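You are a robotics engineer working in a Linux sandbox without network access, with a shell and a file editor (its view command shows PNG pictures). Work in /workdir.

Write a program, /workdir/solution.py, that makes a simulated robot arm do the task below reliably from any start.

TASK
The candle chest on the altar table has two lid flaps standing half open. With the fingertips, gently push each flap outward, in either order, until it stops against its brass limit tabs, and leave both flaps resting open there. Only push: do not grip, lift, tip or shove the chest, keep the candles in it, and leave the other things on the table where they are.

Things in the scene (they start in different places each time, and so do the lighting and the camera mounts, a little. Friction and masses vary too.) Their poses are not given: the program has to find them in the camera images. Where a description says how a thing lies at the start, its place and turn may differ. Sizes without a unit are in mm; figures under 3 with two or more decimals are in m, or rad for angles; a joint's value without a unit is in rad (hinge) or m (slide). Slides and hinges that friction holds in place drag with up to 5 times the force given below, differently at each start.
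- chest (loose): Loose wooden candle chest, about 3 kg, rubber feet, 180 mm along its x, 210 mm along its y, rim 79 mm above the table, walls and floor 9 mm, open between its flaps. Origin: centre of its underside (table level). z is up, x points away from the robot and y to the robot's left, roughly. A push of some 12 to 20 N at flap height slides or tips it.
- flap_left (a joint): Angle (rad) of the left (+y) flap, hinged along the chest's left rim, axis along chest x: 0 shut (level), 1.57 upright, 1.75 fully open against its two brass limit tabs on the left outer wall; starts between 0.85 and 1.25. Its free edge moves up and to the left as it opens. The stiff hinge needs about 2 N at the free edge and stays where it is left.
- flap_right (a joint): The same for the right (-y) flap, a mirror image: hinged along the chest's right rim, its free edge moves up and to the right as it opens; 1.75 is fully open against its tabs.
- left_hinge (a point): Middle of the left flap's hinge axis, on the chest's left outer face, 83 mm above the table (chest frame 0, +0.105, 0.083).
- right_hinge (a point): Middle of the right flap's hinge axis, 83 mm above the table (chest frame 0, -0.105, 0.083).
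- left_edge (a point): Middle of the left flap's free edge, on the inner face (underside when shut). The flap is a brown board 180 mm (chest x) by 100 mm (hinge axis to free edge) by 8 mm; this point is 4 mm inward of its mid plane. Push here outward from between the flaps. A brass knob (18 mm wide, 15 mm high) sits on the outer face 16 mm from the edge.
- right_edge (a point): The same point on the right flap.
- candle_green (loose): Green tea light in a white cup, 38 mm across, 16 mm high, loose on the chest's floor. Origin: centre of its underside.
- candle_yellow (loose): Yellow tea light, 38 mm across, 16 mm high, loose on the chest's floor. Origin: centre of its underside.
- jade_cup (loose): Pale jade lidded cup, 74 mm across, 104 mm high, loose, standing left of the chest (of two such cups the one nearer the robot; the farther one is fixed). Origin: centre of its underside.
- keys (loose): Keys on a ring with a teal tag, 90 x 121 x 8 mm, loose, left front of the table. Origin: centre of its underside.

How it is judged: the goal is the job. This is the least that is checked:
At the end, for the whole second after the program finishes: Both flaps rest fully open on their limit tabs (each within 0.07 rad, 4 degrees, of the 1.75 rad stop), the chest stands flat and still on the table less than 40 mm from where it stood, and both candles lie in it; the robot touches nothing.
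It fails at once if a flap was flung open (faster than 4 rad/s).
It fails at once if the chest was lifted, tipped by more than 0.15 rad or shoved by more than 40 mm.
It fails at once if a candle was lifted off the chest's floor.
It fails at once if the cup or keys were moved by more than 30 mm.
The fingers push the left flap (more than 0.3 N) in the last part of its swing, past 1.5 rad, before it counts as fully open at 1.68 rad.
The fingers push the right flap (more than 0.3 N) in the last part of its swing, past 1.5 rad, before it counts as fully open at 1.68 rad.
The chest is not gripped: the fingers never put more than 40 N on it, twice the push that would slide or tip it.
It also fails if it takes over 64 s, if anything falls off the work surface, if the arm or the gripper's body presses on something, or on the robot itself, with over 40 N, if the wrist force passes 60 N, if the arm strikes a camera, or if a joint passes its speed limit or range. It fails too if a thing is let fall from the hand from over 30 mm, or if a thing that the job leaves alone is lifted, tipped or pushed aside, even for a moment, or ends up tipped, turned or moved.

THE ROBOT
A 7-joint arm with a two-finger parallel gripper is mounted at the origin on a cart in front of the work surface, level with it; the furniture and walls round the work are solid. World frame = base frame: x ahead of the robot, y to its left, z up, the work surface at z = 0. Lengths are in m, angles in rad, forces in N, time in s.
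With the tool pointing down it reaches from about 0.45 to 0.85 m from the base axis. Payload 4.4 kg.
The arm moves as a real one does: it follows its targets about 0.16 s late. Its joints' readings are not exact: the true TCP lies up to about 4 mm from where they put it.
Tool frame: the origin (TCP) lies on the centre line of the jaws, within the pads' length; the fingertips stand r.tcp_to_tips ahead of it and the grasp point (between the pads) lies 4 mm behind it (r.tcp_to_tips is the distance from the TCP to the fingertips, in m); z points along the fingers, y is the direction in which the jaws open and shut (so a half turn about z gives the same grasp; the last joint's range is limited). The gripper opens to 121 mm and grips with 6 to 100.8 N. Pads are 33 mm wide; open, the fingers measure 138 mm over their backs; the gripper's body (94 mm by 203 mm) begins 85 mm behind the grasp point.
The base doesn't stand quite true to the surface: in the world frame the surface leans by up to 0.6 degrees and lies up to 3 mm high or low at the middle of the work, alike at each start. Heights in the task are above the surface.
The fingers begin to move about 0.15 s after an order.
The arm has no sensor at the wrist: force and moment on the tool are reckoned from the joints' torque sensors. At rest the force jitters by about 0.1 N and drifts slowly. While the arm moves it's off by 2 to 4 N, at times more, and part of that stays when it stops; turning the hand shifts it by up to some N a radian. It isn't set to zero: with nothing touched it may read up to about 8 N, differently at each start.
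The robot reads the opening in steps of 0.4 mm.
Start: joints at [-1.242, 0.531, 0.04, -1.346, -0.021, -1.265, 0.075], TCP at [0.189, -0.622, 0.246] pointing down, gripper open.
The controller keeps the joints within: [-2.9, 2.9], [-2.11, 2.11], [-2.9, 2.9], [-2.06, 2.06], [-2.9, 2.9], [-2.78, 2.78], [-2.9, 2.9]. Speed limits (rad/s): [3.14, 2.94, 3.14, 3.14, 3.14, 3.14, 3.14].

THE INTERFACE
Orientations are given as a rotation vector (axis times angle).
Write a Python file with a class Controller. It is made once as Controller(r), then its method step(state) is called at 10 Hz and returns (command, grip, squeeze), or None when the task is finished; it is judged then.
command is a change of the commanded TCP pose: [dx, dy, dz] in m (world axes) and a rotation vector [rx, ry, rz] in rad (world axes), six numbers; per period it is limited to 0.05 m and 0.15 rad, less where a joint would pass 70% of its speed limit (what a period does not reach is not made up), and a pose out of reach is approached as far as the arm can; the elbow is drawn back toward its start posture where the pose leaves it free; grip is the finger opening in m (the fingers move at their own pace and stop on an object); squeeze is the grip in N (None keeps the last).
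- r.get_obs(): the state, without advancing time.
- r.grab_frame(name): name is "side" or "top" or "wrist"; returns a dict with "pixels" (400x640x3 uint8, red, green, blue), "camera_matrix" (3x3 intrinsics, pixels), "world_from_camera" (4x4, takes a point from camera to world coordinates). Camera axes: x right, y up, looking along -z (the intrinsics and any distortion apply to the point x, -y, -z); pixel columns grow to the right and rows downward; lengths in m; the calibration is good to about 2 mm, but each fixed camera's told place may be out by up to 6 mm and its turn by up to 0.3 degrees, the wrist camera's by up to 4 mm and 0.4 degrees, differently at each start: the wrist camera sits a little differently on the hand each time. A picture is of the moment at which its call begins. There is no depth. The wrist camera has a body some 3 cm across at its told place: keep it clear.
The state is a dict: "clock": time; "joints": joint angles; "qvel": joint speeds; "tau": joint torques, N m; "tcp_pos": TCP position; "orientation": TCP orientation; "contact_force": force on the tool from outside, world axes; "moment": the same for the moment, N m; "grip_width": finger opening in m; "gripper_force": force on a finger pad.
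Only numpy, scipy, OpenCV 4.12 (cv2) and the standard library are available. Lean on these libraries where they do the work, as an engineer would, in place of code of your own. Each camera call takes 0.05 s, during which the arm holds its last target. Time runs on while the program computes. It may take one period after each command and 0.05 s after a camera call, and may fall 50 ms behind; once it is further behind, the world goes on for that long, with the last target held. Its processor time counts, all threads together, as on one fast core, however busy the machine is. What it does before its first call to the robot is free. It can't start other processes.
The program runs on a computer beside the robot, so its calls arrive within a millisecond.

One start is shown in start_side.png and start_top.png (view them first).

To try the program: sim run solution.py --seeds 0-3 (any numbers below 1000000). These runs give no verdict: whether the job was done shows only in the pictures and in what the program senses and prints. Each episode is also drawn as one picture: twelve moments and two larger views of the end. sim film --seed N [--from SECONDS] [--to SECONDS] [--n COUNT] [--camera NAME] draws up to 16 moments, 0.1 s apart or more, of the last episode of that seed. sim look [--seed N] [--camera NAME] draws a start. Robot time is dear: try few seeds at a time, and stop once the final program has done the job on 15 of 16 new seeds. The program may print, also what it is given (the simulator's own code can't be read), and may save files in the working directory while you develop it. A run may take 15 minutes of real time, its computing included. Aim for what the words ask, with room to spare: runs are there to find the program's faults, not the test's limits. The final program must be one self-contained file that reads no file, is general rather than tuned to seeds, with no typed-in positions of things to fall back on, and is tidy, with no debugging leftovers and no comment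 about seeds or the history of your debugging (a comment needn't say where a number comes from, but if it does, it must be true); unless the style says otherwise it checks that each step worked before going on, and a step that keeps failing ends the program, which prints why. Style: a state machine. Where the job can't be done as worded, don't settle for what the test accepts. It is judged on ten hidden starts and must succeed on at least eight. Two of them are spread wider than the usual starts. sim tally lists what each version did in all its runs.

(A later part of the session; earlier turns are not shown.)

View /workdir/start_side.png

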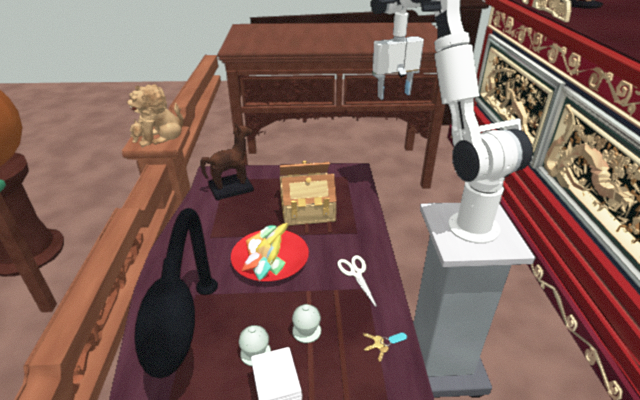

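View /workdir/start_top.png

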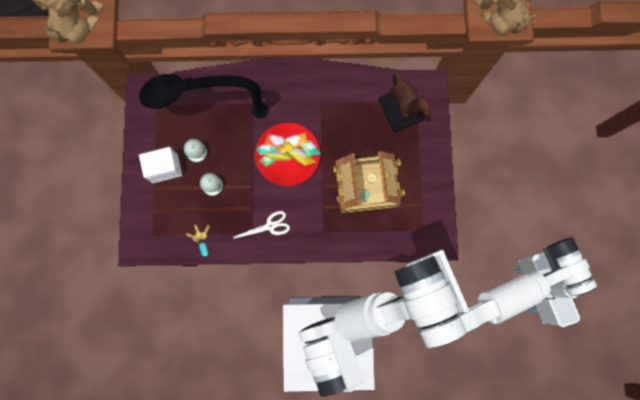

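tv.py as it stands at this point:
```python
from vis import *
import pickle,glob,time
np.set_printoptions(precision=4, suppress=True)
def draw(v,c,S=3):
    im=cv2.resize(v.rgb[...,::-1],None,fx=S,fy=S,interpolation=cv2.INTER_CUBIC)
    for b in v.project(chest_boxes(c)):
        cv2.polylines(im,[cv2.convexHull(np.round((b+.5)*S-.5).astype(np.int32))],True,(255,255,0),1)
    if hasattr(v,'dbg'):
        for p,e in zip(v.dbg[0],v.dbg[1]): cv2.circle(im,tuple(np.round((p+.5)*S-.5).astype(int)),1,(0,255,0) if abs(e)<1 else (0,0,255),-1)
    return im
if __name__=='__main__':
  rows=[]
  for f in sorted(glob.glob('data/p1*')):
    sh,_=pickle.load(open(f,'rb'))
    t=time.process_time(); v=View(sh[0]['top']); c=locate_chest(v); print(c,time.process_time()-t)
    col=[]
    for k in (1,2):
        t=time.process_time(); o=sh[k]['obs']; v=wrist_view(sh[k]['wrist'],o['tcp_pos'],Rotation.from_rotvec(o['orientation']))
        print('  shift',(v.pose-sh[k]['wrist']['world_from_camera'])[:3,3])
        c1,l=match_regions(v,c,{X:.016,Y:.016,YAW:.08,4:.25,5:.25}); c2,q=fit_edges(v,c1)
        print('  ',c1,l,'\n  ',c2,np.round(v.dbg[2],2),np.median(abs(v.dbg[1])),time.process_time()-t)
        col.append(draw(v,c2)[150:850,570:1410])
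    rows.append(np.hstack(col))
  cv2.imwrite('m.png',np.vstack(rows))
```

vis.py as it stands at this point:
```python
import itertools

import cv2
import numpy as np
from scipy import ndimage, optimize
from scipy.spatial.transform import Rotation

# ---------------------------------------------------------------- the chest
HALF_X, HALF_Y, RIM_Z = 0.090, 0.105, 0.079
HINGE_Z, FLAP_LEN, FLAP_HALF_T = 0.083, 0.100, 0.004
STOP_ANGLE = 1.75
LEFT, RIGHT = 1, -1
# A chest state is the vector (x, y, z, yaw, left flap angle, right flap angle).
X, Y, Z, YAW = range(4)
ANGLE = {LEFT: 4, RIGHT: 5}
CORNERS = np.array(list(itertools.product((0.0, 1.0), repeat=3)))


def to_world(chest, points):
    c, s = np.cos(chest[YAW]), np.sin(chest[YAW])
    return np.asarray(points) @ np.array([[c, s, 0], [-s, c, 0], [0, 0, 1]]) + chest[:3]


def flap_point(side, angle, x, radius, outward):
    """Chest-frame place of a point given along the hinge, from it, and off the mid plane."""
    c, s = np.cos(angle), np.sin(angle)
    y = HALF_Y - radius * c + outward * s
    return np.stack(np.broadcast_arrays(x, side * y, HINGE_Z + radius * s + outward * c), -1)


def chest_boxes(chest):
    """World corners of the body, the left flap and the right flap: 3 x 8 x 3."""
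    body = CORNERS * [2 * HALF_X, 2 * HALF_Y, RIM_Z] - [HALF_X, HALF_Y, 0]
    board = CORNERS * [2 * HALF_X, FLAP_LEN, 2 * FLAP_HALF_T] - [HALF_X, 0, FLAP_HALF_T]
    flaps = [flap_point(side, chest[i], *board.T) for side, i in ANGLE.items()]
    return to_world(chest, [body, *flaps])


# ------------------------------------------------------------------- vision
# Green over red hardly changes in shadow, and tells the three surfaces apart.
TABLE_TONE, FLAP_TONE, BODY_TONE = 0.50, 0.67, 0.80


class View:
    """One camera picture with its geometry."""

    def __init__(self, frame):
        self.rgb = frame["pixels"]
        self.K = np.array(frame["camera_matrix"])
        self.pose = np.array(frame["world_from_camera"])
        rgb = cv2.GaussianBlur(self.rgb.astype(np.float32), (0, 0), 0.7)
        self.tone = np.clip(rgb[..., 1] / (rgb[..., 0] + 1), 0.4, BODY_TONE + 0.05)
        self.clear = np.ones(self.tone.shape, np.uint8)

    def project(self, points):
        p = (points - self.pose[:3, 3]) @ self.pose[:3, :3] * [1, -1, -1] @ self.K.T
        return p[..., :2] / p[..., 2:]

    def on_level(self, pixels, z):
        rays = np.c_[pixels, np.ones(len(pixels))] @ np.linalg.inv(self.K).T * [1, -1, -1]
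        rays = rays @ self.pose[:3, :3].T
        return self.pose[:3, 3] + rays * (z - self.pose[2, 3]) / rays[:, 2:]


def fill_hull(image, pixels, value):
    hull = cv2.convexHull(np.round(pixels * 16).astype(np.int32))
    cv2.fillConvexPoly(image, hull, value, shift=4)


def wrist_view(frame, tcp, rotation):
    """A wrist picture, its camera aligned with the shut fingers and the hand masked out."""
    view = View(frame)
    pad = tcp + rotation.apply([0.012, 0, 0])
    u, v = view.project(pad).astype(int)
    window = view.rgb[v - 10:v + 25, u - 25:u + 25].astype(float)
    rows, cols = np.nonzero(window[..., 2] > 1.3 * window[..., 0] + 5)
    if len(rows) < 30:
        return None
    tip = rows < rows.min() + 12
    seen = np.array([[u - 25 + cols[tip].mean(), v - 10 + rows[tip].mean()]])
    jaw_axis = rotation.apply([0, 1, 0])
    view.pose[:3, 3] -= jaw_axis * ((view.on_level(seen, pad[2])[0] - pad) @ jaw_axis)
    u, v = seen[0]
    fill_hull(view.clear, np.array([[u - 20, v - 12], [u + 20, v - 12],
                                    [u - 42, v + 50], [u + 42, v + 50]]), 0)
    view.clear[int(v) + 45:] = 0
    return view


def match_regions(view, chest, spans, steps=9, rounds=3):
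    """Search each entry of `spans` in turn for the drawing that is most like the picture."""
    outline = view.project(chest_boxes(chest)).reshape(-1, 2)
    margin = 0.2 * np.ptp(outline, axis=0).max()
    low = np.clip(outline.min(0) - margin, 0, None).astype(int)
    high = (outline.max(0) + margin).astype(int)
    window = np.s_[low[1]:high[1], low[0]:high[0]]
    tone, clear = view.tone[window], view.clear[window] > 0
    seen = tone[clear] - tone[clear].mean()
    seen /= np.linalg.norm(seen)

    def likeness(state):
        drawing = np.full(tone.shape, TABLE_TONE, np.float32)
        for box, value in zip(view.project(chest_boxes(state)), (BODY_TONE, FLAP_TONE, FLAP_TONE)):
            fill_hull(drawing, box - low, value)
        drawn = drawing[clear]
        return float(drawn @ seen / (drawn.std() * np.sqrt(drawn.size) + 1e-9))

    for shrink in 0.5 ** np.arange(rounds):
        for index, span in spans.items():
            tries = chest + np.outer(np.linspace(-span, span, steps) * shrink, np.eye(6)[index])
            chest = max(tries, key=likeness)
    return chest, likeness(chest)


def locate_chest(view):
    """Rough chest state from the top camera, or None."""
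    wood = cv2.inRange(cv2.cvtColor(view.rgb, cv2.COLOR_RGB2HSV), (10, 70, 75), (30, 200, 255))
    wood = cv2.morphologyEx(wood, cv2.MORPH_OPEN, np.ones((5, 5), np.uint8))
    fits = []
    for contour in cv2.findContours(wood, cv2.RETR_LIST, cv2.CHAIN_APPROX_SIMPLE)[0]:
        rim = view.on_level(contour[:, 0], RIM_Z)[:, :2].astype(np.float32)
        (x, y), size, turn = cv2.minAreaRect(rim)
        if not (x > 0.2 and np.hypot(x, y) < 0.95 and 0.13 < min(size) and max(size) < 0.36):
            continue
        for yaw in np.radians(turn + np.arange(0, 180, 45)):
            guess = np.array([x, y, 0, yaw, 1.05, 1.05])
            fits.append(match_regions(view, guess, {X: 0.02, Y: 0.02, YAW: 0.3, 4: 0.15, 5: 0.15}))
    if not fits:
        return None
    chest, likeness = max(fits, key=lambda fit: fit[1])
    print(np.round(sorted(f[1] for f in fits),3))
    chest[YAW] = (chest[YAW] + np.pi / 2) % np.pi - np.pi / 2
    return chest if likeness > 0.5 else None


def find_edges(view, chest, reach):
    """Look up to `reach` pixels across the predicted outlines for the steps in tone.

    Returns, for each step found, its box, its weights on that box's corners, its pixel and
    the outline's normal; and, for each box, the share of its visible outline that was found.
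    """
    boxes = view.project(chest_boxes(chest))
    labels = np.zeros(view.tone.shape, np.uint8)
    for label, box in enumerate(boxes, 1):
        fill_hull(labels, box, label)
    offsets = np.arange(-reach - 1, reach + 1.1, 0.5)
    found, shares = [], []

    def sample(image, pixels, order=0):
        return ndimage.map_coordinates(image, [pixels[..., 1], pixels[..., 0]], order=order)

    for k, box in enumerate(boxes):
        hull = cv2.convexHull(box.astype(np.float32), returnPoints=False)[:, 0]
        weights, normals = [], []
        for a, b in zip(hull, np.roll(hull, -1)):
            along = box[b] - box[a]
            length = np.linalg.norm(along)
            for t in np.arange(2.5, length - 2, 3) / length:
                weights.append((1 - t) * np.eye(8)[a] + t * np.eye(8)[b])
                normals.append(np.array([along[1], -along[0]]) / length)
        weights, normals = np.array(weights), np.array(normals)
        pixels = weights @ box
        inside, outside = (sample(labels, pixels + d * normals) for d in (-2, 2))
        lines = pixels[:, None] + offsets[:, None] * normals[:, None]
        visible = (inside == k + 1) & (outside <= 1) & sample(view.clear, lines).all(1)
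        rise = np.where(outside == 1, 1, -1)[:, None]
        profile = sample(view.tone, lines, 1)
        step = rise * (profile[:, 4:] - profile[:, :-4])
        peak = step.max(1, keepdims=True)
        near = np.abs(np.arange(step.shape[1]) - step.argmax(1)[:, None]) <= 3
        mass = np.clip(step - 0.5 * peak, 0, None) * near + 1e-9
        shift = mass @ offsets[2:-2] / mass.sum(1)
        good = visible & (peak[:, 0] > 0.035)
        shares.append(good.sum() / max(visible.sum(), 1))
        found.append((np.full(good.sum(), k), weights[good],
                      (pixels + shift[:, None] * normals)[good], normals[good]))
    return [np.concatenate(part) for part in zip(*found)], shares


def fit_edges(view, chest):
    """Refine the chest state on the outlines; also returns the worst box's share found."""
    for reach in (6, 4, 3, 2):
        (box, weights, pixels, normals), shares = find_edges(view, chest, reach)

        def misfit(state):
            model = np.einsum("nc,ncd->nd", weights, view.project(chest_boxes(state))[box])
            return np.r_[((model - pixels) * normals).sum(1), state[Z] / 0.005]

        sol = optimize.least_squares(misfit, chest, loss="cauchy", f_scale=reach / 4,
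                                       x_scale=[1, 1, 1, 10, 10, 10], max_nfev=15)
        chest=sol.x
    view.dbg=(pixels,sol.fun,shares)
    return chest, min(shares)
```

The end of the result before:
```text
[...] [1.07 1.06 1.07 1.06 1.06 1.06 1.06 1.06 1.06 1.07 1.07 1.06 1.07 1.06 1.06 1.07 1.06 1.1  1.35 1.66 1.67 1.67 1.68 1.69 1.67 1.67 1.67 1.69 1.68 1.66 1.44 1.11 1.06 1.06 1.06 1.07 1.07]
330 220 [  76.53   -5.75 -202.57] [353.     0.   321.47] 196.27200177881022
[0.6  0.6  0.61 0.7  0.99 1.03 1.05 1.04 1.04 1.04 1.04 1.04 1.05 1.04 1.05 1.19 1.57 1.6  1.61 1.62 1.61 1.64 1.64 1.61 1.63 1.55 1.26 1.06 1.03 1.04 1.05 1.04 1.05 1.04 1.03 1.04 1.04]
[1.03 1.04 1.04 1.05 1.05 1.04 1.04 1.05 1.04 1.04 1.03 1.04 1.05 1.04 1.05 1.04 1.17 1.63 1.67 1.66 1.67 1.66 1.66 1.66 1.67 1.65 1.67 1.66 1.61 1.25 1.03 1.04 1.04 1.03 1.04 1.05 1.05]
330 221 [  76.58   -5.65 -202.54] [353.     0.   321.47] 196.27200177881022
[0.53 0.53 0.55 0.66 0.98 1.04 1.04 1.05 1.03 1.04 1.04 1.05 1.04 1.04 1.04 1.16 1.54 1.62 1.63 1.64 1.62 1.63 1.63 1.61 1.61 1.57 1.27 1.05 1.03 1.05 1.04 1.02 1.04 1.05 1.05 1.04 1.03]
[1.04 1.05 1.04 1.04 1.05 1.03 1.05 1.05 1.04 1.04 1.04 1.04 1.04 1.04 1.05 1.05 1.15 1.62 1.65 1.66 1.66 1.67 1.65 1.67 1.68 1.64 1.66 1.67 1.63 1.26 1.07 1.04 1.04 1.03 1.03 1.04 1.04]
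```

```bash
cd /workdir; python3 - <<'E'
s=open('vis.py').read()
s=s.replace("""    rows, cols = np.nonzero(window[..., 2] > 1.3 * window[..., 0] + 5)
    if len(rows) < 30:
        return None
""","""    blueness = window[..., 2] / (window[..., 0] + 1)
    patches, _ = ndimage.label(blueness > 0.82 * np.percentile(blueness, 97))
    rows, cols = np.nonzero(patches == 1 + np.bincount(patches.ravel())[1:].argmax())
    if len(rows) < 60 or np.ptp(cols) > 20:
        return None
""")
open('vis.py','w').write(s)
E
python3 tv.py
```

View /workdir/m.png

```text
[0.842 0.861 0.867 0.945]
[ 0.5202 -0.1806  0.      0.2994  1.2562  1.1438] 0.3341708670000001
  shift [ 0.0008 -0.0025  0.    ]
   [ 0.5232 -0.1886  0.      0.2844  1.2094  1.175 ] 0.902845956266138 
   [ 0.5241 -0.191  -0.0006  0.2856  1.2363  1.1473] [1.   0.98 0.99] 0.24013871319758107 0.31711602000000005
  shift [ 0.0008 -0.0025  0.    ]
   [ 0.5232 -0.1906  0.      0.2844  1.225   1.1438] 0.9154241109228457 
   [ 0.5235 -0.1896 -0.0025  0.2829  1.2246  1.1627] [1.   0.86 0.95] 0.11956360890253584 0.26715409
[0.79  0.82  0.833 0.914]
[ 0.5748 -0.2364  0.     -0.7019  1.0031  1.1344] 0.36959677999999974
  shift [ 0.0007  0.0008 -0.    ]
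   [ 0.5748 -0.2284  0.     -0.7019  1.0656  1.0406] 0.8918059140909743 
   [ 0.575  -0.2288  0.     -0.7036  1.0687  1.0396] [1.   0.9  0.91] 0.31437133528033234 0.277350266
  shift [ 0.0008  0.0009 -0.    ]
   [ 0.5738 -0.2304  0.     -0.7069  1.0813  1.0094] 0.8812023295534891 
   [ 0.5743 -0.2304 -0.0041 -0.7033  1.0919  1.0334] [1.   0.94 0.86] 0.2472290654432765 0.2327944470000003
[0.793 0.827 0.839 0.921]
[ 0.5951 -0.1671  0.     -0.2977  1.2469  1.0031] 0.226196721
  shift [ 0.0003  0.0009 -0.    ]
   [ 0.5871 -0.1671  0.     -0.3077  0.9812  1.2063] 0.9116656981914034 
   [ 0.5882 -0.1659 -0.0004 -0.3138  0.9707  1.2289] [1.   0.92 0.89] 0.2994478412177343 0.25068918200000034
  shift [ 0.0003  0.001  -0.    ]
   [ 0.5881 -0.1671  0.     -0.3077  0.9812  1.2219] 0.9025682265499219 
   [ 0.5884 -0.1675 -0.002  -0.3122  0.9938  1.217 ] [1.   0.89 0.85] 0.22829244692970932 0.21477123100000028
```

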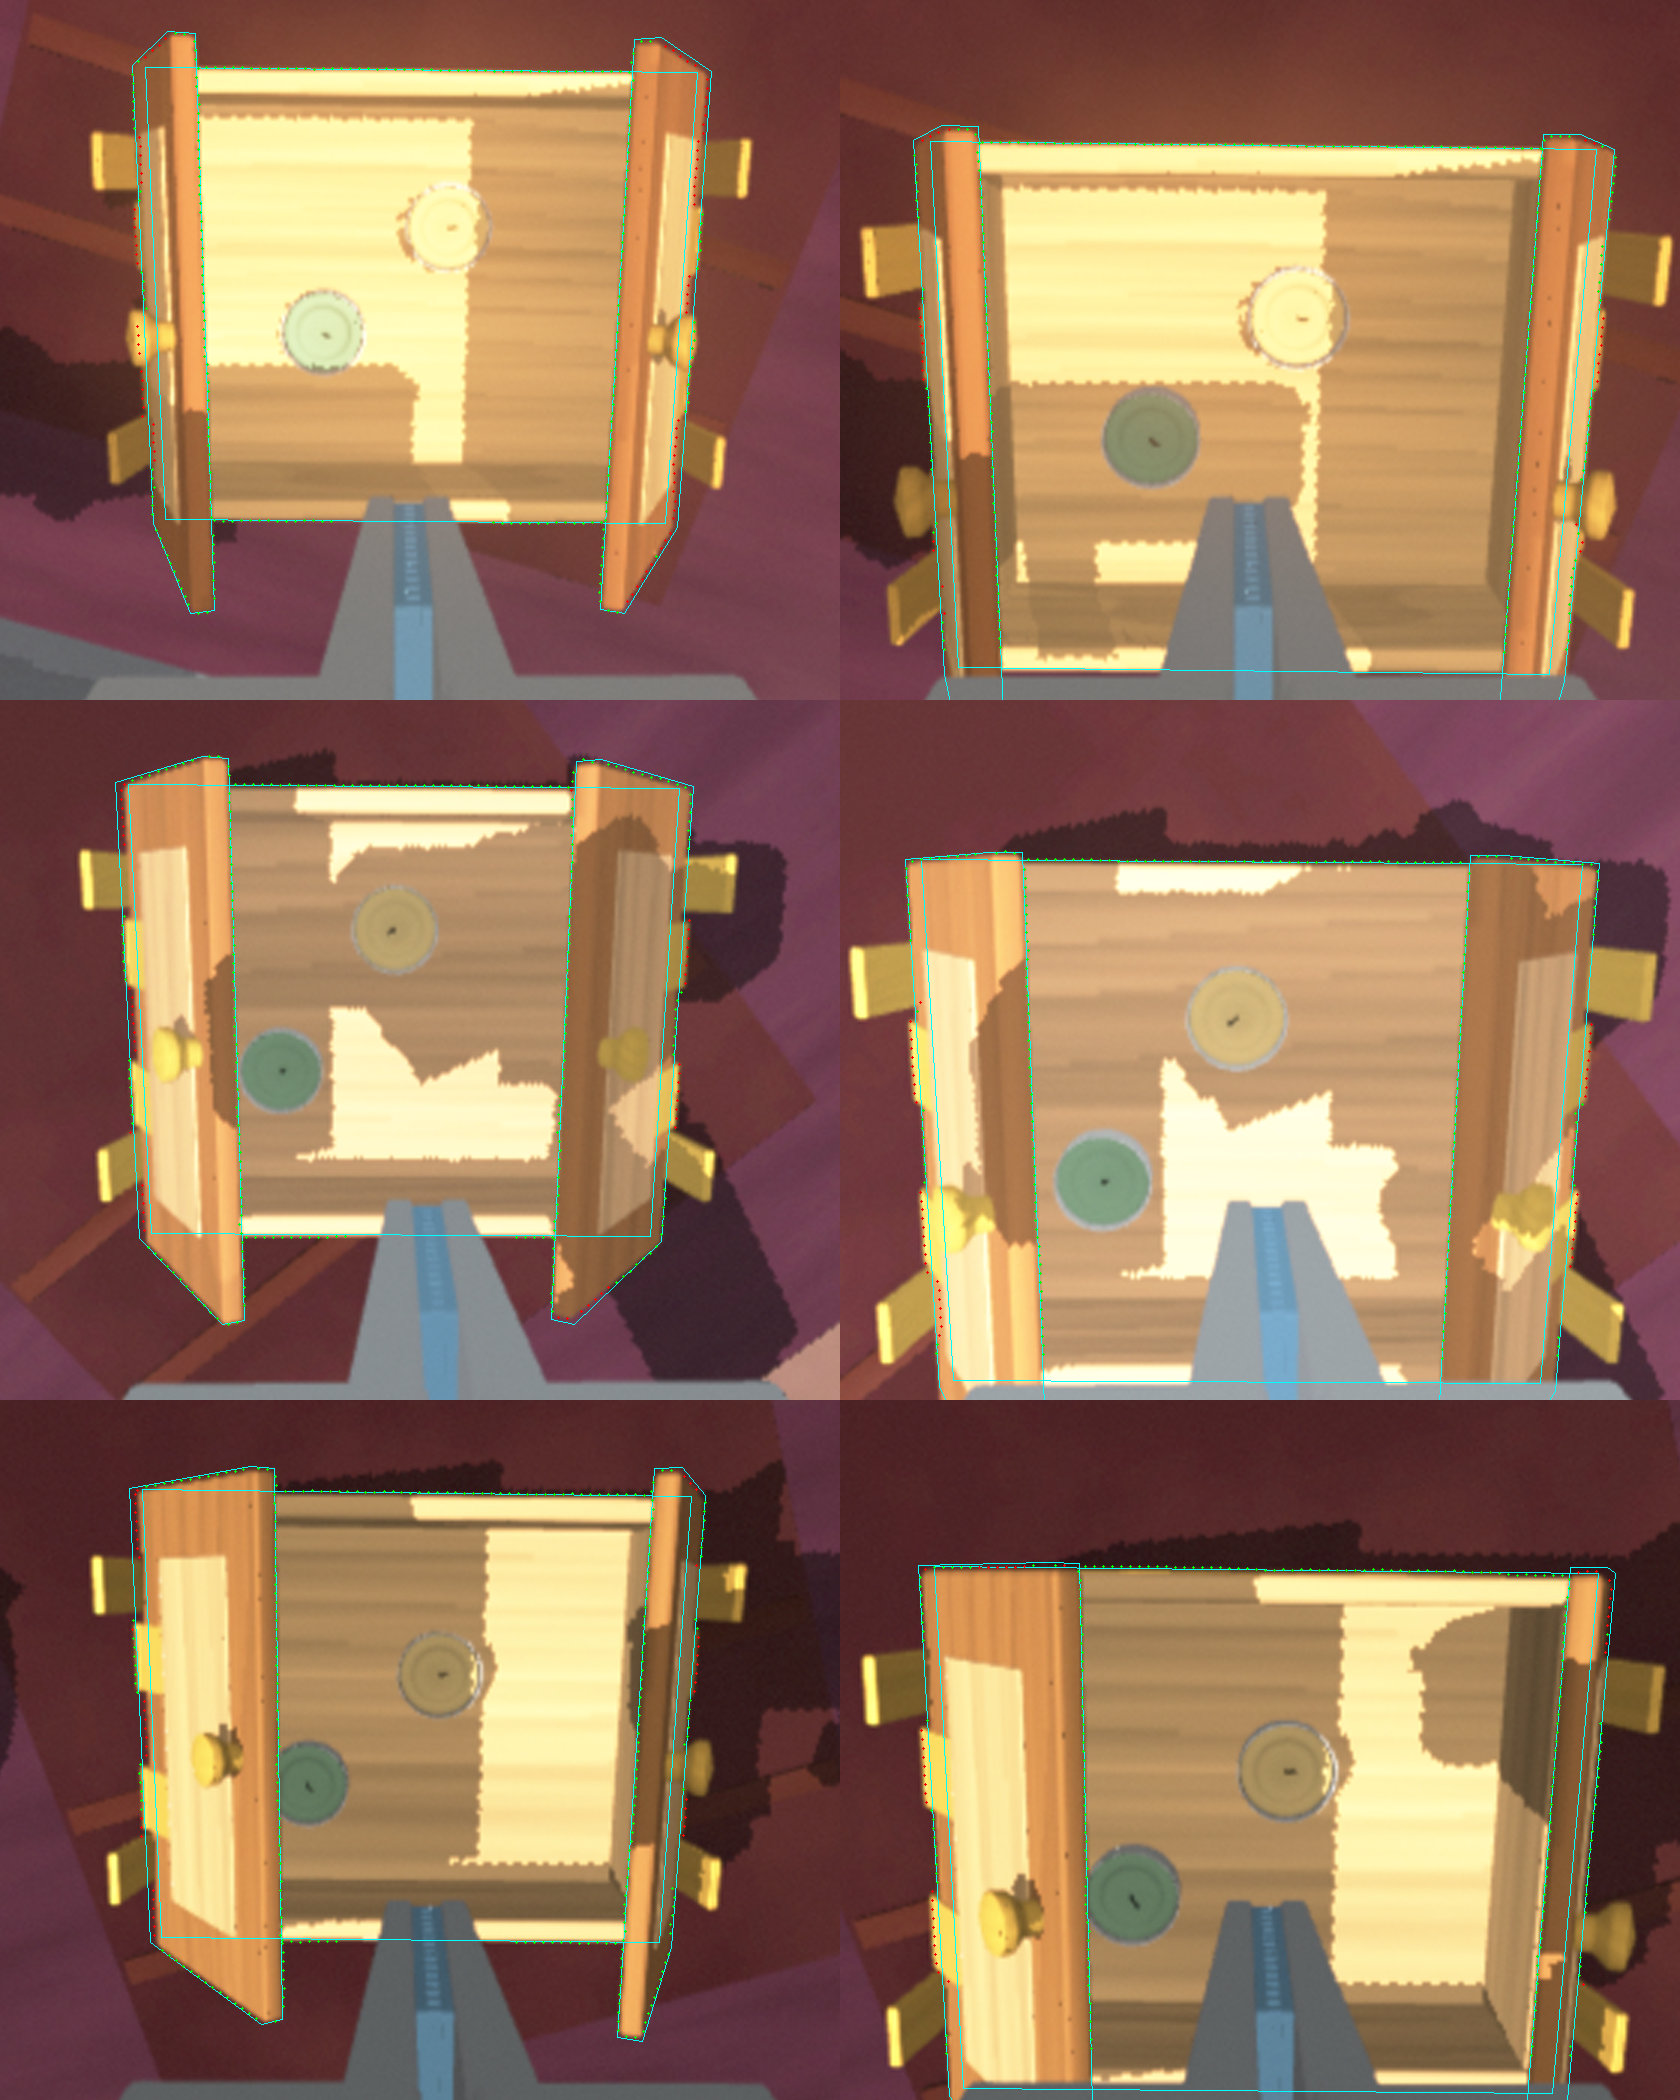

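```bash
cd /workdir; python3 - <<'E'
s=open('vis.py').read()
a=s.index('def chest_boxes'); b=s.index('# ------------------------------------------------------------------- vision')
s=s[:a]+'''G=np.array([0.089,0.002,0.100,0.051,0.069,0.030,0.007])
def box(low, high):
    return (low + CORNERS * np.subtract(high, low)).T


def chest_boxes(chest):
    """World corners of the four tabs, the body, the left flap and the right flap: 7 x 8 x 3."""
    tabs = [flap_point(side, STOP_ANGLE, *box((end*G[3], 0, FLAP_HALF_T), (end*G[4], G[5], G[6]))) for side in ANGLE for end in (1,-1)]
    body = box((-HALF_X, -HALF_Y, 0), (HALF_X, HALF_Y, RIM_Z)).T
    board = box((-G[0], G[1], -FLAP_HALF_T), (G[0], G[2], FLAP_HALF_T))
    flaps = [flap_point(side, chest[i], *board) for side, i in ANGLE.items()]
    return to_world(chest, [*tabs, body, *flaps])


'''+s[b:]
s=s.replace("(BODY_TONE, FLAP_TONE, FLAP_TONE)","[BODY_TONE]*5+[FLAP_TONE]*2")
s=s.replace("visible = (inside == k + 1) & (outside <= 1) & sample(view.clear, lines).all(1)",
"""visible = (inside == k + 1) & np.isin(outside, (0, 5)) & sample(view.clear, lines).all(1)
        along_hinge = np.abs(weights @ CORNERS[:, 0] - 0.5)
        if k >= 5: visible &= (outside == 5) | (along_hinge > 0.4) | (weights @ CORNERS[:, 1] > 0.5)&(along_hinge>0.08)""")
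s=s.replace("outside == 1, 1, -1","outside == 5, 1, -1").replace("min(shares)","min(shares[4:])")
s=s.replace("weights, normals = np.array(weights), np.array(normals)","weights, normals = np.reshape(weights,(-1,8)), np.reshape(normals,(-1,2))")
open('vis.py','w').write(s)
E
cat > cal.py <<'E'
from tv import *
import vis
V=[]
for f in sorted(glob.glob('data/p1*')):
    sh,_=pickle.load(open(f,'rb')); c=locate_chest(View(sh[0]['top'])); vs=[]
    for k in (1,2):
        o=sh[k]['obs']; vs.append(wrist_view(sh[k]['wrist'],o['tcp_pos'],Rotation.from_rotvec(o['orientation'])))
    c,l=match_regions(vs[0],c,{X:.016,Y:.016,YAW:.08,4:.25,5:.25}); c,q=fit_edges(vs[0],c); V.append([vs,c])
for reach in (6,5,4,3,2,2):
    E=[[find_edges(v,c,reach)[0] for v in vs] for vs,c in V]
    def f(p):
        vis.G[:]=p[:7]; out=[]
        for i,(vs,_) in enumerate(V):
            for v,(b,w,px,n) in zip(vs,E[i]):
                out.append(((np.einsum("nc,ncd->nd",w,v.project(chest_boxes(p[7+6*i:13+6*i]))[b])-px)*n).sum(1))
        return np.concatenate(out)
    s=optimize.least_squares(f,np.concatenate([vis.G.copy()]+[c for _,c in V]),loss='cauchy',f_scale=reach/4,x_scale='jac')
    f(s.x)
    for i in range(3): V[i][1]=s.x[7+6*i:13+6*i]
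    print(vis.G,np.median(abs(s.fun)))
rows=[]
for vs,c in V:
    print(c); col=[]
    for v in vs: c2=fit_edges(v,c)[0]; print('   ',c2); col.append(draw(v,c2)[150:850,570:1410])
    rows.append(np.hstack(col))
cv2.imwrite('m.png',np.vstack(rows[:2]))
E
python3 cal.py
```

View /workdir/m.png

```text
[0.83  0.856 0.856 0.948]
[0.778 0.82  0.825 0.926]
[0.764 0.818 0.838 0.929]
[0.089  0.002  0.1    0.0469 0.0638 0.03   0.007 ] 0.37368125853799633
[0.0894 0.007  0.0981 0.0441 0.0651 0.0321 0.0062] 0.24219844259544798
[0.0895 0.0069 0.0978 0.0441 0.0651 0.032  0.0063] 0.23675607233450768
[0.0895 0.0068 0.0976 0.0441 0.0651 0.0319 0.0063] 0.2328189094877877
[0.0895 0.0068 0.0972 0.0442 0.0651 0.0319 0.0063] 0.22208857171783347
[0.0895 0.0068 0.0972 0.0442 0.0651 0.0319 0.0063] 0.21993891176790284
[ 0.5237 -0.1902 -0.0001  0.2847  1.2216  1.1468]
    [ 0.5239 -0.1903  0.0003  0.2848  1.2229  1.146 ]
    [ 0.5236 -0.1902 -0.0002  0.2844  1.2211  1.1469]
[ 0.5742 -0.2302  0.0018 -0.7025  1.0716  1.0098]
    [ 0.574  -0.2298  0.0024 -0.7032  1.0697  1.0081]
    [ 0.5742 -0.2305  0.001  -0.7023  1.0738  1.0102]
[ 0.5883 -0.166   0.0006 -0.3131  0.9586  1.2216]
    [ 0.5881 -0.1662  0.0014 -0.3135  0.9565  1.2184]
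    [ 0.5886 -0.166  -0.     -0.3127  0.9601  1.2237]
```

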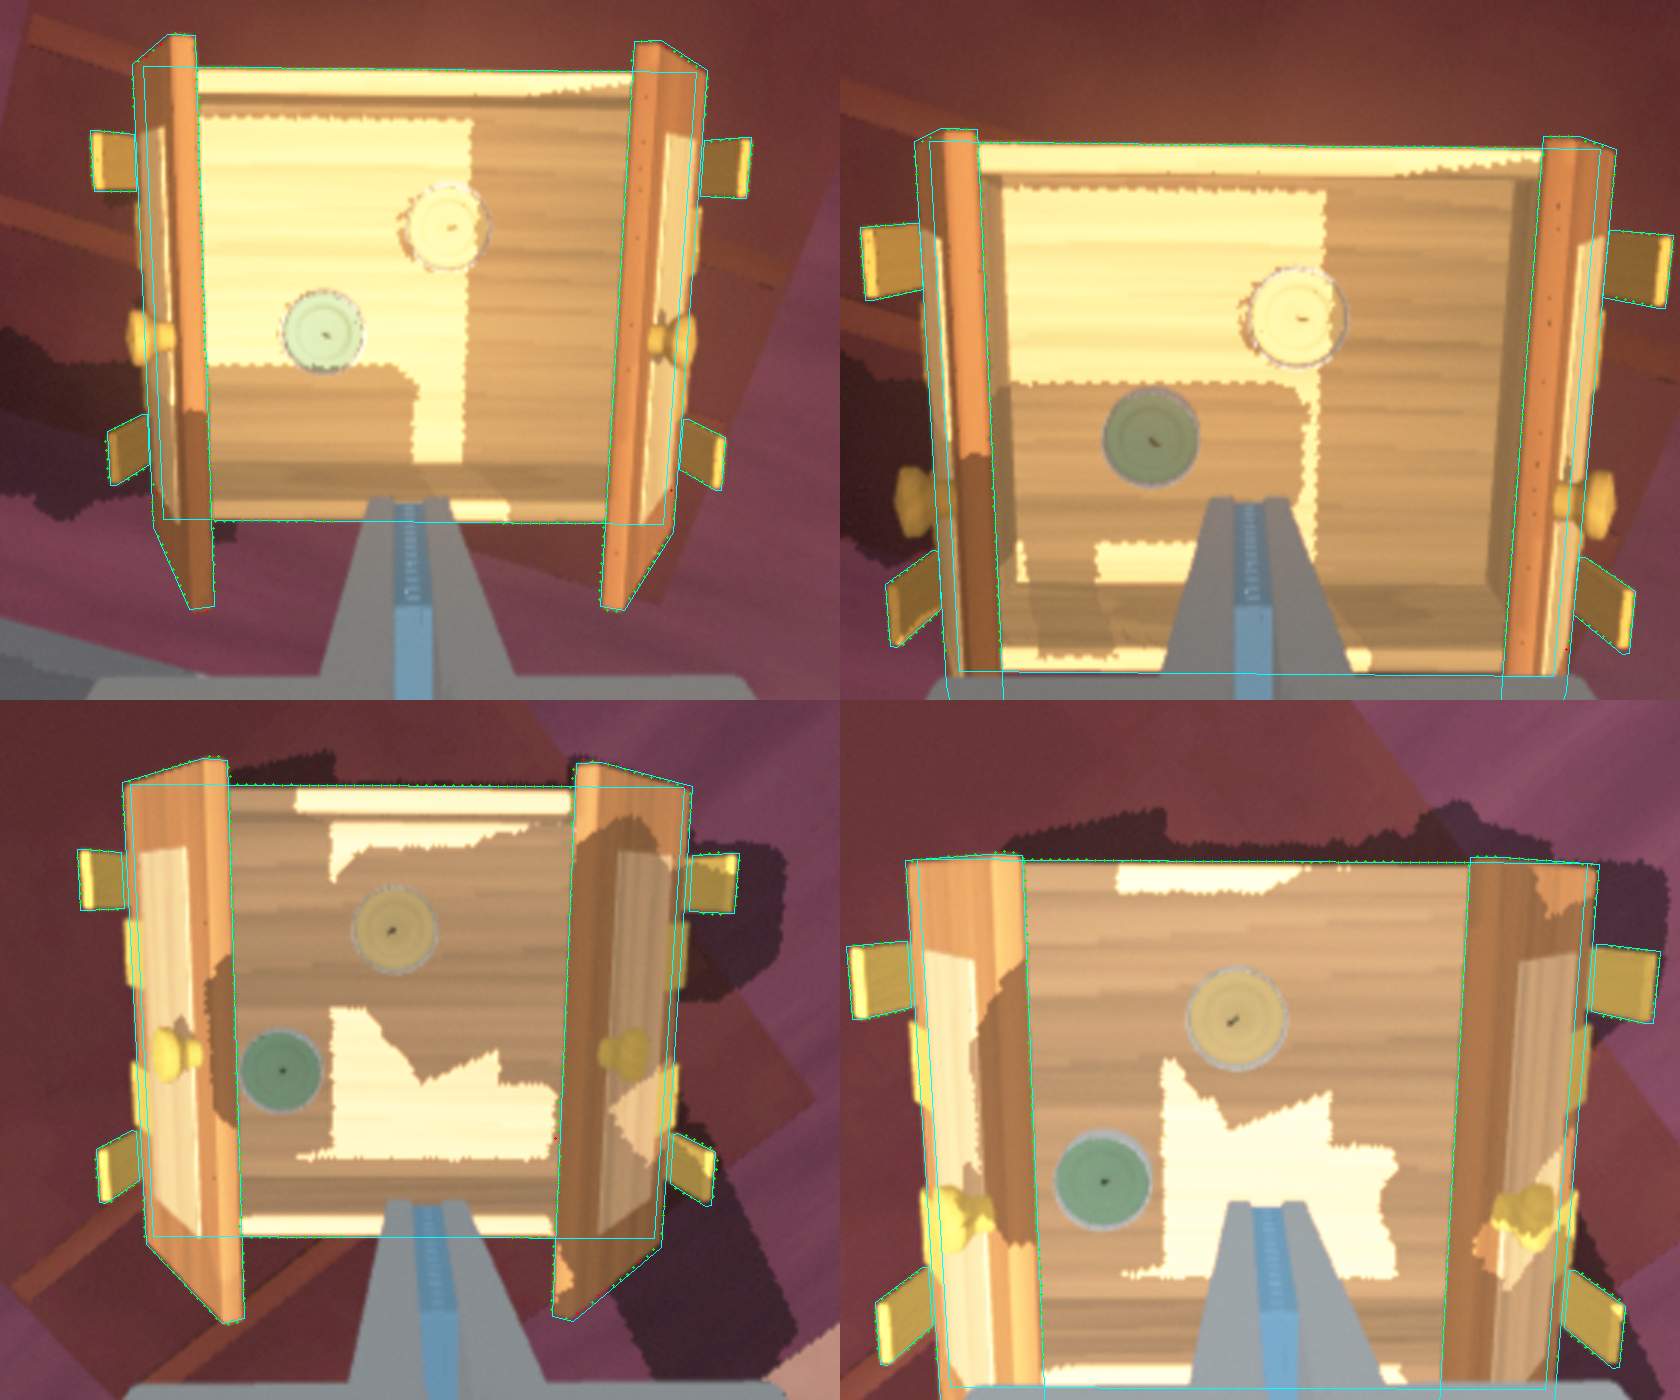

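```bash
cd /workdir; cat > solution.py <<'E'
"""Push both lid flaps of the candle chest open until they rest on their limit tabs.

The top camera finds the chest; the wrist camera then measures its pose and the flap angles by
fitting a model of its outlines. The shut fingers swing each flap by its free edge, creep the
last few millimetres until the tabs are felt, and the wrist camera checks the result.

    LOCATE -> APPROACH -> INSPECT -> LOWER -> SWING -> SEAT -> WITHDRAW -> INSPECT ... -> DONE
"""
import itertools

import cv2
import numpy as np
from scipy import ndimage, optimize
from scipy.spatial.transform import Rotation

# ------------------------------------------------------------------ the chest
HALF_X, HALF_Y, RIM_Z = 0.090, 0.105, 0.079
HINGE_Z, FLAP_LEN, FLAP_HALF_T = 0.083, 0.100, 0.004
STOP_ANGLE = 1.75
# Opposite corners of a flap and of a tab as they show in pictures, in flap_point's terms.
BOARD = (-0.0895, 0.006, -FLAP_HALF_T), (0.0895, 0.098, FLAP_HALF_T)
TAB = (0.044, 0.0, FLAP_HALF_T), (0.065, 0.032, 0.0063)

LEFT, RIGHT = 1, -1
NAME = {LEFT: "left", RIGHT: "right"}
# A chest state is the vector (x, y, z, yaw, left flap angle, right flap angle).
X, Y, Z, YAW = range(4)
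ANGLE = {LEFT: 4, RIGHT: 5}
# The model's boxes in drawing order: four tabs, the body, two flaps.
BODY = 4
CORNERS = np.array(list(itertools.product((0.0, 1.0), repeat=3)))


def to_world(chest, points):
    c, s = np.cos(chest[YAW]), np.sin(chest[YAW])
    return np.asarray(points) @ np.array([[c, s, 0], [-s, c, 0], [0, 0, 1]]) + chest[:3]


def flap_point(side, angle, point):
    """Chest-frame place of a flap point: (along the hinge, from the hinge, off the mid plane)."""
    x, radius, outward = np.transpose(point)
    c, s = np.cos(angle), np.sin(angle)
    return np.stack([x, side * (HALF_Y - radius * c + outward * s),
                     HINGE_Z + radius * s + outward * c], -1)


def box_corners(low, high):
    return low + CORNERS * np.subtract(high, low)


def chest_boxes(chest):
    """World corners of the model's boxes: 7 x 8 x 3."""
    tabs = [flap_point(side, STOP_ANGLE, box_corners(*TAB) * [end, 1, 1])
            for side in ANGLE for end in (1, -1)]
    body = box_corners((-HALF_X, -HALF_Y, 0), (HALF_X, HALF_Y, RIM_Z))
    flaps = [flap_point(side, chest[i], box_corners(*BOARD)) for side, i in ANGLE.items()]
    return to_world(chest, [*tabs, body, *flaps])


# --------------------------------------------------------------------- vision
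# A pixel's tone is its green over its red, which hardly changes in shadow.
TABLE_TONE, FLAP_TONE, BODY_TONE = 0.50, 0.67, 0.80
BOX_TONES = [BODY_TONE] * (BODY + 1) + [FLAP_TONE] * 2
MIN_TONE_STEP = 0.035
MIN_LIKENESS = 0.6      # correlation of the drawn model with the picture
MIN_OUTLINE = 0.6       # share of the body's and each flap's visible outline that must be found


class View:
    """One camera picture with its geometry."""

    def __init__(self, frame):
        self.rgb = frame["pixels"]
        self.K = np.array(frame["camera_matrix"])
        self.pose = np.array(frame["world_from_camera"])
        rgb = cv2.GaussianBlur(self.rgb.astype(np.float32), (0, 0), 0.7)
        self.tone = np.clip(rgb[..., 1] / (rgb[..., 0] + 1), TABLE_TONE - 0.1, BODY_TONE + 0.05)
        self.clear = np.ones(self.tone.shape, np.uint8)

    def project(self, points):
        p = ((points - self.pose[:3, 3]) @ self.pose[:3, :3] * [1, -1, -1]) @ self.K.T
        return p[..., :2] / p[..., 2:]

    def on_level(self, pixels, z):
        """World points at height z that the pixels show."""
        rays = np.c_[pixels, np.ones(len(pixels))] @ np.linalg.inv(self.K).T * [1, -1, -1]
        rays = rays @ self.pose[:3, :3].T
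        return self.pose[:3, 3] + rays * (z - self.pose[2, 3]) / rays[:, 2:]


def fill_hull(image, pixels, value):
    hull = cv2.convexHull(np.round(pixels * 16).astype(np.int32))
    cv2.fillConvexPoly(image, hull, value, shift=4)


def sample(image, pixels, order=0):
    return ndimage.map_coordinates(image, [pixels[..., 1], pixels[..., 0]], order=order)


def align_with_fingers(view, tcp, rotation):
    """Correct the wrist camera sideways on the shut fingers' blue pads, and mask the hand.

    Returns whether the pads were seen.
    """
    pad = tcp + rotation.apply([0.012, 0, 0])
    left, top = view.project(pad).astype(int) - [25, 10]
    window = view.rgb[top:top + 35, left:left + 50].astype(float)
    blueness = window[..., 2] / (window[..., 0] + 1)
    patches, _ = ndimage.label(blueness >= 0.82 * np.percentile(blueness, 97))
    rows, cols = np.nonzero(patches == 1 + np.bincount(patches.ravel())[1:].argmax())
    if len(rows) < 60 or np.ptp(cols) > 20:
        return False
    tip = rows < rows.min() + 12
    seen = np.array([[left + cols[tip].mean(), top + rows[tip].mean()]])
    jaw_axis = rotation.apply([0, 1, 0])
    view.pose[:3, 3] -= jaw_axis * ((view.on_level(seen, pad[2])[0] - pad) @ jaw_axis)
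    fill_hull(view.clear, seen + [[-20, -12], [20, -12], [-42, 50], [42, 50]], 0)
    view.clear[int(seen[0, 1]) + 45:] = 0
    return True


def match_regions(view, chest, spans):
    """Vary the entries in `spans` in turn, coarse to fine, to make the model look like the view.

    Returns the chest state and its likeness.
    """
    outline = view.project(chest_boxes(chest)).reshape(-1, 2)
    margin = 0.15 * np.ptp(outline, axis=0).max()
    low = np.clip(outline.min(0) - margin, 0, None).astype(int)
    high = (outline.max(0) + margin).astype(int)
    window = np.s_[low[1]:high[1], low[0]:high[0]]
    tone, clear = view.tone[window], view.clear[window] > 0
    seen = tone[clear] - tone[clear].mean()
    seen /= np.linalg.norm(seen)

    def likeness(state):
        drawing = np.full(tone.shape, TABLE_TONE, np.float32)
        for box, value in zip(view.project(chest_boxes(state)), BOX_TONES):
            fill_hull(drawing, box - low, value)
        drawn = drawing[clear]
        return float(drawn @ seen / (drawn.std() * np.sqrt(drawn.size) + 1e-9))

    for scale in (1, 0.5, 0.25):
        for index, span in spans.items():
            changes = np.outer(np.linspace(-span, span, 9) * scale, np.eye(6)[index])
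            chest = max(chest + changes, key=likeness)
    return chest, likeness(chest)


def locate_chest(view):
    """Rough chest state from the top camera, or None."""
    wood = cv2.inRange(cv2.cvtColor(view.rgb, cv2.COLOR_RGB2HSV), (10, 70, 75), (30, 200, 255))
    wood = cv2.morphologyEx(wood, cv2.MORPH_OPEN, np.ones((5, 5), np.uint8))
    spans = {X: 0.02, Y: 0.02, YAW: 0.3, ANGLE[LEFT]: 0.15, ANGLE[RIGHT]: 0.15}
    fits = []
    for contour in cv2.findContours(wood, cv2.RETR_LIST, cv2.CHAIN_APPROX_SIMPLE)[0]:
        rim = view.on_level(contour[:, 0], RIM_Z)[:, :2].astype(np.float32)
        (x, y), size, turn = cv2.minAreaRect(rim)
        within_reach = x > 0.2 and np.hypot(x, y) < 0.95
        if within_reach and min(size) > 0.13 and max(size) < 0.36:
            for yaw in np.radians(turn + np.arange(0, 180, 45)):
                fits.append(match_regions(view, np.array([x, y, 0, yaw, 1.05, 1.05]), spans))
    chest, likeness = max(fits, key=lambda fit: fit[1], default=(None, 0))
    if likeness < MIN_LIKENESS:
        return None
    if np.cos(chest[YAW]) < 0:      # half a turn looks the same, with the flaps exchanged
        chest[YAW] += np.pi
        chest[[ANGLE[LEFT], ANGLE[RIGHT]]] = chest[[ANGLE[RIGHT], ANGLE[LEFT]]]
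    return chest


def outline_points(box):
    """Points every 3 pixels round a projected box: weights on its corners, outward normals."""
    hull = cv2.convexHull(box.astype(np.float32), returnPoints=False)[:, 0]
    weights, normals = [], []
    for a, b in zip(hull, np.roll(hull, -1)):
        along = box[b] - box[a]
        length = np.linalg.norm(along)
        for t in np.arange(2.5, length - 2, 3) / length:
            weights.append((1 - t) * np.eye(8)[a] + t * np.eye(8)[b])
            normals.append([along[1] / length, -along[0] / length])
    return np.reshape(weights, (-1, 8)), np.reshape(normals, (-1, 2))


def find_edges(view, chest, reach):
    """Look up to `reach` pixels across the model's outlines for the steps in tone.

    Returns the steps (box, weights on its corners, pixel, normal) and, for each box, the share
    of its visible outline that was found.
    """
    boxes = view.project(chest_boxes(chest))
    table = len(boxes)
    labels = np.full(view.tone.shape, table, np.uint8)
    for k, box in enumerate(boxes):
        fill_hull(labels, box, k)
    offsets = np.arange(-reach - 1, reach + 1.1, 0.5)
    steps, shares = [], []
    for k, box in enumerate(boxes):
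        weights, normals = outline_points(box)
        pixels = weights @ box
        lines = pixels[:, None] + offsets[:, None] * normals[:, None]
        inside, outside = (sample(labels, pixels + d * normals) for d in (-2, 2))
        visible = (inside == k) & np.isin(outside, (table, BODY)) & sample(view.clear, lines).all(1)
        if k > BODY:        # the hinges and the knob break a flap's outline against the table
            along, radial, _ = (weights @ CORNERS - 0.5).T
            visible &= (outside == BODY) | (np.abs(along) > np.where(radial > 0, 0.08, 0.4))
        profile = sample(view.tone, lines, order=1)
        slope = np.where(outside == BODY, 1, -1)[:, None] * (profile[:, 4:] - profile[:, :-4])
        peak = slope.max(1)
        near_peak = np.abs(np.arange(slope.shape[1]) - slope.argmax(1)[:, None]) <= 3
        mass = np.clip(slope - 0.5 * peak[:, None], 0, None) * near_peak + 1e-9
        pixels += (mass @ offsets[2:-2] / mass.sum(1))[:, None] * normals
        found = visible & (peak > MIN_TONE_STEP)
        steps.append((np.full(found.sum(), k), weights[found], pixels[found], normals[found]))
        shares.append(found.sum() / max(visible.sum(), 1))
    return [np.concatenate(part) for part in zip(*steps)], shares


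def edge_misfit(chest, view, box, weights, pixels, normals):
    """Pixel distances of the steps from the model, and a weak pull toward table level."""
    model = np.einsum("nc,ncd->nd", weights, view.project(chest_boxes(chest))[box])
    return np.r_[((model - pixels) * normals).sum(1), chest[Z] / 0.005]


def measure_chest(view, guess):
    """Exact chest state from a wrist picture, or None."""
    spans = {X: 0.016, Y: 0.016, YAW: 0.08, ANGLE[LEFT]: 0.3, ANGLE[RIGHT]: 0.3}
    chest, likeness = match_regions(view, guess, spans)
    for reach in (6, 4, 3, 2):
        steps, shares = find_edges(view, chest, reach)
        chest = optimize.least_squares(edge_misfit, chest, args=(view, *steps), loss="cauchy",
                                       f_scale=reach / 4, x_scale=[1, 1, 1, 10, 10, 10],
                                       max_nfev=15).x
    good = likeness > MIN_LIKENESS and min(shares[BODY:]) > MIN_OUTLINE and abs(chest[Z]) < 0.015
    return chest if good else None


# -------------------------------------------------------------------- control
PERIOD = 0.1
SQUEEZE = 15.0
LOOK_POINT = (-0.035, 0.0, 0.29)    # TCP in the chest frame, with all the chest in view
FINGER_HALF = 0.0085                # half the thickness of the shut fingertips
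PUSH_DEPTH = 0.013                  # how far the fingertips reach below a flap's free edge
STANDOFF = 0.012
TRAVEL_SPEED, NEAR_SPEED, SWING_SPEED, SEAT_SPEED = 0.2, 0.08, 0.022, 0.003
TURN_SPEED = 0.6
SEAT_ANGLE = 1.64                   # the creep to the tabs begins here
SEAT_OVERRUN = 0.003                # and ends this far past where they should be, at the latest
TAB_FORCE = 30.0                    # rise over the hinge's drag that marks the tabs
BUMP_FORCE, SWING_FORCE = 9.0, 18.0
OPEN_TOLERANCE = 0.03
MAX_CHEST_SHIFT = 0.015
MAX_LOOKS, MAX_PUSHES = 3, 3
TIME_LIMIT = 62.0


class Failure(Exception):
    """A step cannot be done; the message says why."""


def hand_rotation(chest):
    """Fingers down, their backs toward the flaps, the camera on the chest's far side."""
    return Rotation.from_euler("xz", [np.pi, chest[YAW]])


class Controller:
    """Each state is a generator: it yields one command a period and returns the next state."""

    def __init__(self, r):
        self.r = r
        self.obs = r.get_obs()
        self.target = np.array(self.obs["tcp_pos"])
        self.rotation = Rotation.from_rotvec(self.obs["orientation"])
        self.chest = None
        self.first_place = None
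        self.side = None
        self.pushes = {LEFT: 0, RIGHT: 0}
        self.state = self.locate()

    def step(self, state):
        self.obs = state
        try:
            while self.state is not None:
                if state["clock"] > TIME_LIMIT:
                    raise Failure("out of time")
                try:
                    return next(self.state), 0.0, SQUEEZE
                except StopIteration as finished:
                    self.state = finished.value and finished.value()
        except Failure as why:
            print(f"Stopped: {why}")
        return None

    # ----- states
    def locate(self):
        for _ in range(MAX_LOOKS):
            self.chest = locate_chest(View(self.r.grab_frame("top")))
            if self.chest is not None:
                return self.approach
            yield from self.hold(0.3)
        raise Failure("the top camera does not find the chest")

    def approach(self):
        above = to_world(self.chest, LOOK_POINT)
        yield from self.move(np.r_[self.target[:2], above[2]], NEAR_SPEED)
        yield from self.move(above, TRAVEL_SPEED, hand_rotation(self.chest))
        yield from self.arrive()
        return self.inspect

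    def inspect(self):
        """Measure the chest and pick a flap that is not yet open."""
        self.chest = yield from self.look()
        if self.first_place is None:
            self.first_place = self.chest[:2].copy()
        shift = np.linalg.norm(self.chest[:2] - self.first_place)
        print(f"Flaps at {self.chest[ANGLE[LEFT]]:.3f} (left) and {self.chest[ANGLE[RIGHT]]:.3f} "
              f"(right) rad; chest moved {1000 * shift:.1f} mm")
        to_open = [side for side, i in ANGLE.items() if self.chest[i] < STOP_ANGLE - OPEN_TOLERANCE]
        if not to_open:
            print("Done: both flaps rest on their tabs")
            return None
        if shift > MAX_CHEST_SHIFT:
            raise Failure("the chest slides when its flaps are pushed")
        self.side = min(to_open, key=self.pushes.get)
        if self.pushes[self.side] == MAX_PUSHES:
            raise Failure(f"the {NAME[self.side]} flap does not stay on its tabs")
        self.pushes[self.side] += 1
        return self.lower

    def lower(self):
        """Bring the fingertips down between the flaps, just inside the chosen one's edge."""
        start = self.touch_point(self.chest[ANGLE[self.side]]) - STANDOFF * self.outward()
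        over = np.r_[start[:2], start[2] + PUSH_DEPTH + 0.025]
        yield from self.move(over, 1.5 * NEAR_SPEED, hand_rotation(self.chest))
        yield from self.arrive()
        if not (yield from self.move(start, NEAR_SPEED / 2, limit=BUMP_FORCE)):
            print("The fingers met something on the way down")
            return self.withdraw
        yield from self.arrive()
        return self.swing

    def swing(self):
        """Carry the flap's free edge along its arc to a little short of the tabs."""
        first = min(self.chest[ANGLE[self.side]], SEAT_ANGLE)
        arc = [self.touch_point(angle) for angle in np.linspace(first, SEAT_ANGLE, 20)]
        if not (yield from self.move(arc, SWING_SPEED, limit=SWING_FORCE)):
            print(f"The {NAME[self.side]} flap resists too much")
            return self.withdraw
        return self.seat

    def seat(self):
        """Creep outward until the force rises over the hinge's drag."""
        outward, stop = self.outward(), self.touch_point(STOP_ANGLE)
        while (stop - self.target) @ outward > -SEAT_OVERRUN:
            yield self.command(self.target + SEAT_SPEED * PERIOD * outward)
        yield from self.hold(0.5)
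        return self.withdraw

    def withdraw(self):
        """Back off the flap, then rise to where the camera sees the whole chest."""
        yield from self.move(self.target - STANDOFF * self.outward(), NEAR_SPEED / 2)
        yield from self.move([self.target + [0, 0, 0.03], to_world(self.chest, LOOK_POINT)],
                             1.5 * NEAR_SPEED)
        yield from self.arrive()
        self.chest[ANGLE[self.side]] = 1.6
        return self.inspect

    # ----- sensing and geometry
    def look(self):
        for _ in range(MAX_LOOKS):
            obs = self.r.get_obs()
            view = View(self.r.grab_frame("wrist"))
            if align_with_fingers(view, obs["tcp_pos"], Rotation.from_rotvec(obs["orientation"])):
                chest = measure_chest(view, self.chest)
                if chest is not None:
                    return chest
            yield from self.move(self.target + [0, 0, 0.02], NEAR_SPEED)
            yield from self.arrive()
        raise Failure("the wrist camera cannot measure the chest")

    def outward(self):
        """World direction in which the chosen flap opens."""
        return to_world(self.chest, [0, self.side, 0]) - self.chest[:3]

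    def touch_point(self, angle):
        """TCP position at which the fingers touch the chosen flap when it stands at `angle`."""
        _, y, z = flap_point(LEFT, angle, (0, FLAP_LEN, -FLAP_HALF_T))
        y += min(PUSH_DEPTH / np.tan(angle), 0)     # past upright the tip touches, not the edge
        return to_world(self.chest, [0, self.side * (y - FINGER_HALF),
                                     z - PUSH_DEPTH + self.r.tcp_to_tips])

    # ----- motion
    def command(self, position, turn=(0, 0, 0)):
        change = np.r_[position - self.target, turn]
        self.target = position
        self.rotation = Rotation.from_rotvec(turn) * self.rotation
        return change

    def hold(self, seconds):
        for _ in range(round(seconds / PERIOD)):
            yield np.zeros(6)

    def move(self, waypoints, speed, rotation=None, limit=np.inf):
        """Ease through the waypoints; returns False if the force changes by over `limit`."""
        path = np.vstack([self.target, waypoints])
        distance = np.r_[0, np.cumsum(np.linalg.norm(np.diff(path, axis=0), axis=1))]
        turn = np.zeros(3) if rotation is None else (rotation * self.rotation.inv()).as_rotvec()
        seconds = max(distance[-1] / speed, np.linalg.norm(turn) / TURN_SPEED, 0.4)
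        progress = (1 - np.cos(np.linspace(0, np.pi, round(seconds / PERIOD) + 1))) / 2
        unloaded = np.array(self.obs["contact_force"])
        for done, share in zip(progress[1:], np.diff(progress)):
            position = np.array([np.interp(done * distance[-1], distance, axis) for axis in path.T])
            yield self.command(position, share * turn)
            if np.linalg.norm(self.obs["contact_force"] - unloaded) > limit:
                return False
        return True

    def arrive(self):
        """Wait until the hand stands at its target."""
        for _ in range(20):
            yield np.zeros(6)
            off = np.linalg.norm(self.obs["tcp_pos"] - self.target)
            if off < 0.002 and np.abs(self.obs["qvel"]).max() < 0.01:
                return
        raise Failure(f"the arm stays {1000 * off:.0f} mm from its target")
E
cat > mk.sh <<'E'
#!/bin/bash
# dev.py = solution + logging
cp solution.py dev.py; cat >> dev.py <<'F'

import pickle
class _R:
    def __init__(s,r): s.r=r; s.frames=[]; s.tcp_to_tips=r.tcp_to_tips
    def get_obs(s): return s.r.get_obs()
    def grab_frame(s,n):
        o=s.r.get_obs(); f=s.r.grab_frame(n); s.frames.append((n,o,f)); return f
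_C=Controller
class Controller(_C):
    def __init__(s,r): s.log=[]; super().__init__(_R(r))
    def step(s,st):
        name=s.state.__name__; tg=s.target.copy()
        out=super().step(st)
        s.log.append(dict(st,name=name,target=tg,side=s.side,chest=None if s.chest is None else s.chest.copy(),
            out=s.outward() if s.side else None, stop=s.touch_point(STOP_ANGLE) if s.side else None))
        if out is None:
            s.r.grab_frame('side'); s.r.grab_frame('top')
            k=s.first_place if s.first_place is not None else st['contact_force'][:2]
            fn='data/r_%.4f_%.4f.pkl'%tuple(k); print(fn, np.round(s.chest,3) if s.chest is not None else None)
            pickle.dump((s.r.frames,s.log),open(fn,'wb'))
        return out
F
E
chmod +x mk.sh; ./mk.sh; sim run dev.py --seeds 0-2
```

```text
seed 0: ran (6.72 s, 0.07 s of it while the program computed)
  peaks (forces smoothed over 0.04 s; joint_speed as a share of its limit): {'wrist_N': 1.03, 'joint_speed': 0.15}
  printed:
    Stopped: the arm stays 0 mm from its target
    data/r_-2.8158_2.5122.pkl [ 0.576 -0.235  0.     5.581  1.088  1.003]
seed 1: ran (6.62 s, 0.07 s of it while the program computed)
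  peaks (forces smoothed over 0.04 s; joint_speed as a share of its limit): {'wrist_N': 1.04, 'joint_speed': 0.13}
  printed:
    Stopped: the arm stays 0 mm from its target
    data/r_-0.0291_2.9332.pkl [ 0.52  -0.181  0.     0.299  1.256  1.162]
seed 2: ran (7.02 s, 0.07 s of it while the program computed)
  peaks (forces smoothed over 0.04 s; joint_speed as a share of its limit): {'wrist_N': 1.01, 'joint_speed': 0.14}
  printed:
    Stopped: the arm stays 0 mm from its target
    data/r_0.4564_-0.0533.pkl [ 0.595 -0.167  0.     5.985  1.003  1.247]
seed 0 drawn, picture: /workdir/pics/film_7_0.png
seed 1 drawn, picture: /workdir/pics/film_7_1.png
seed 2 drawn, picture: /workdir/pics/film_7_2.png
3 run
```

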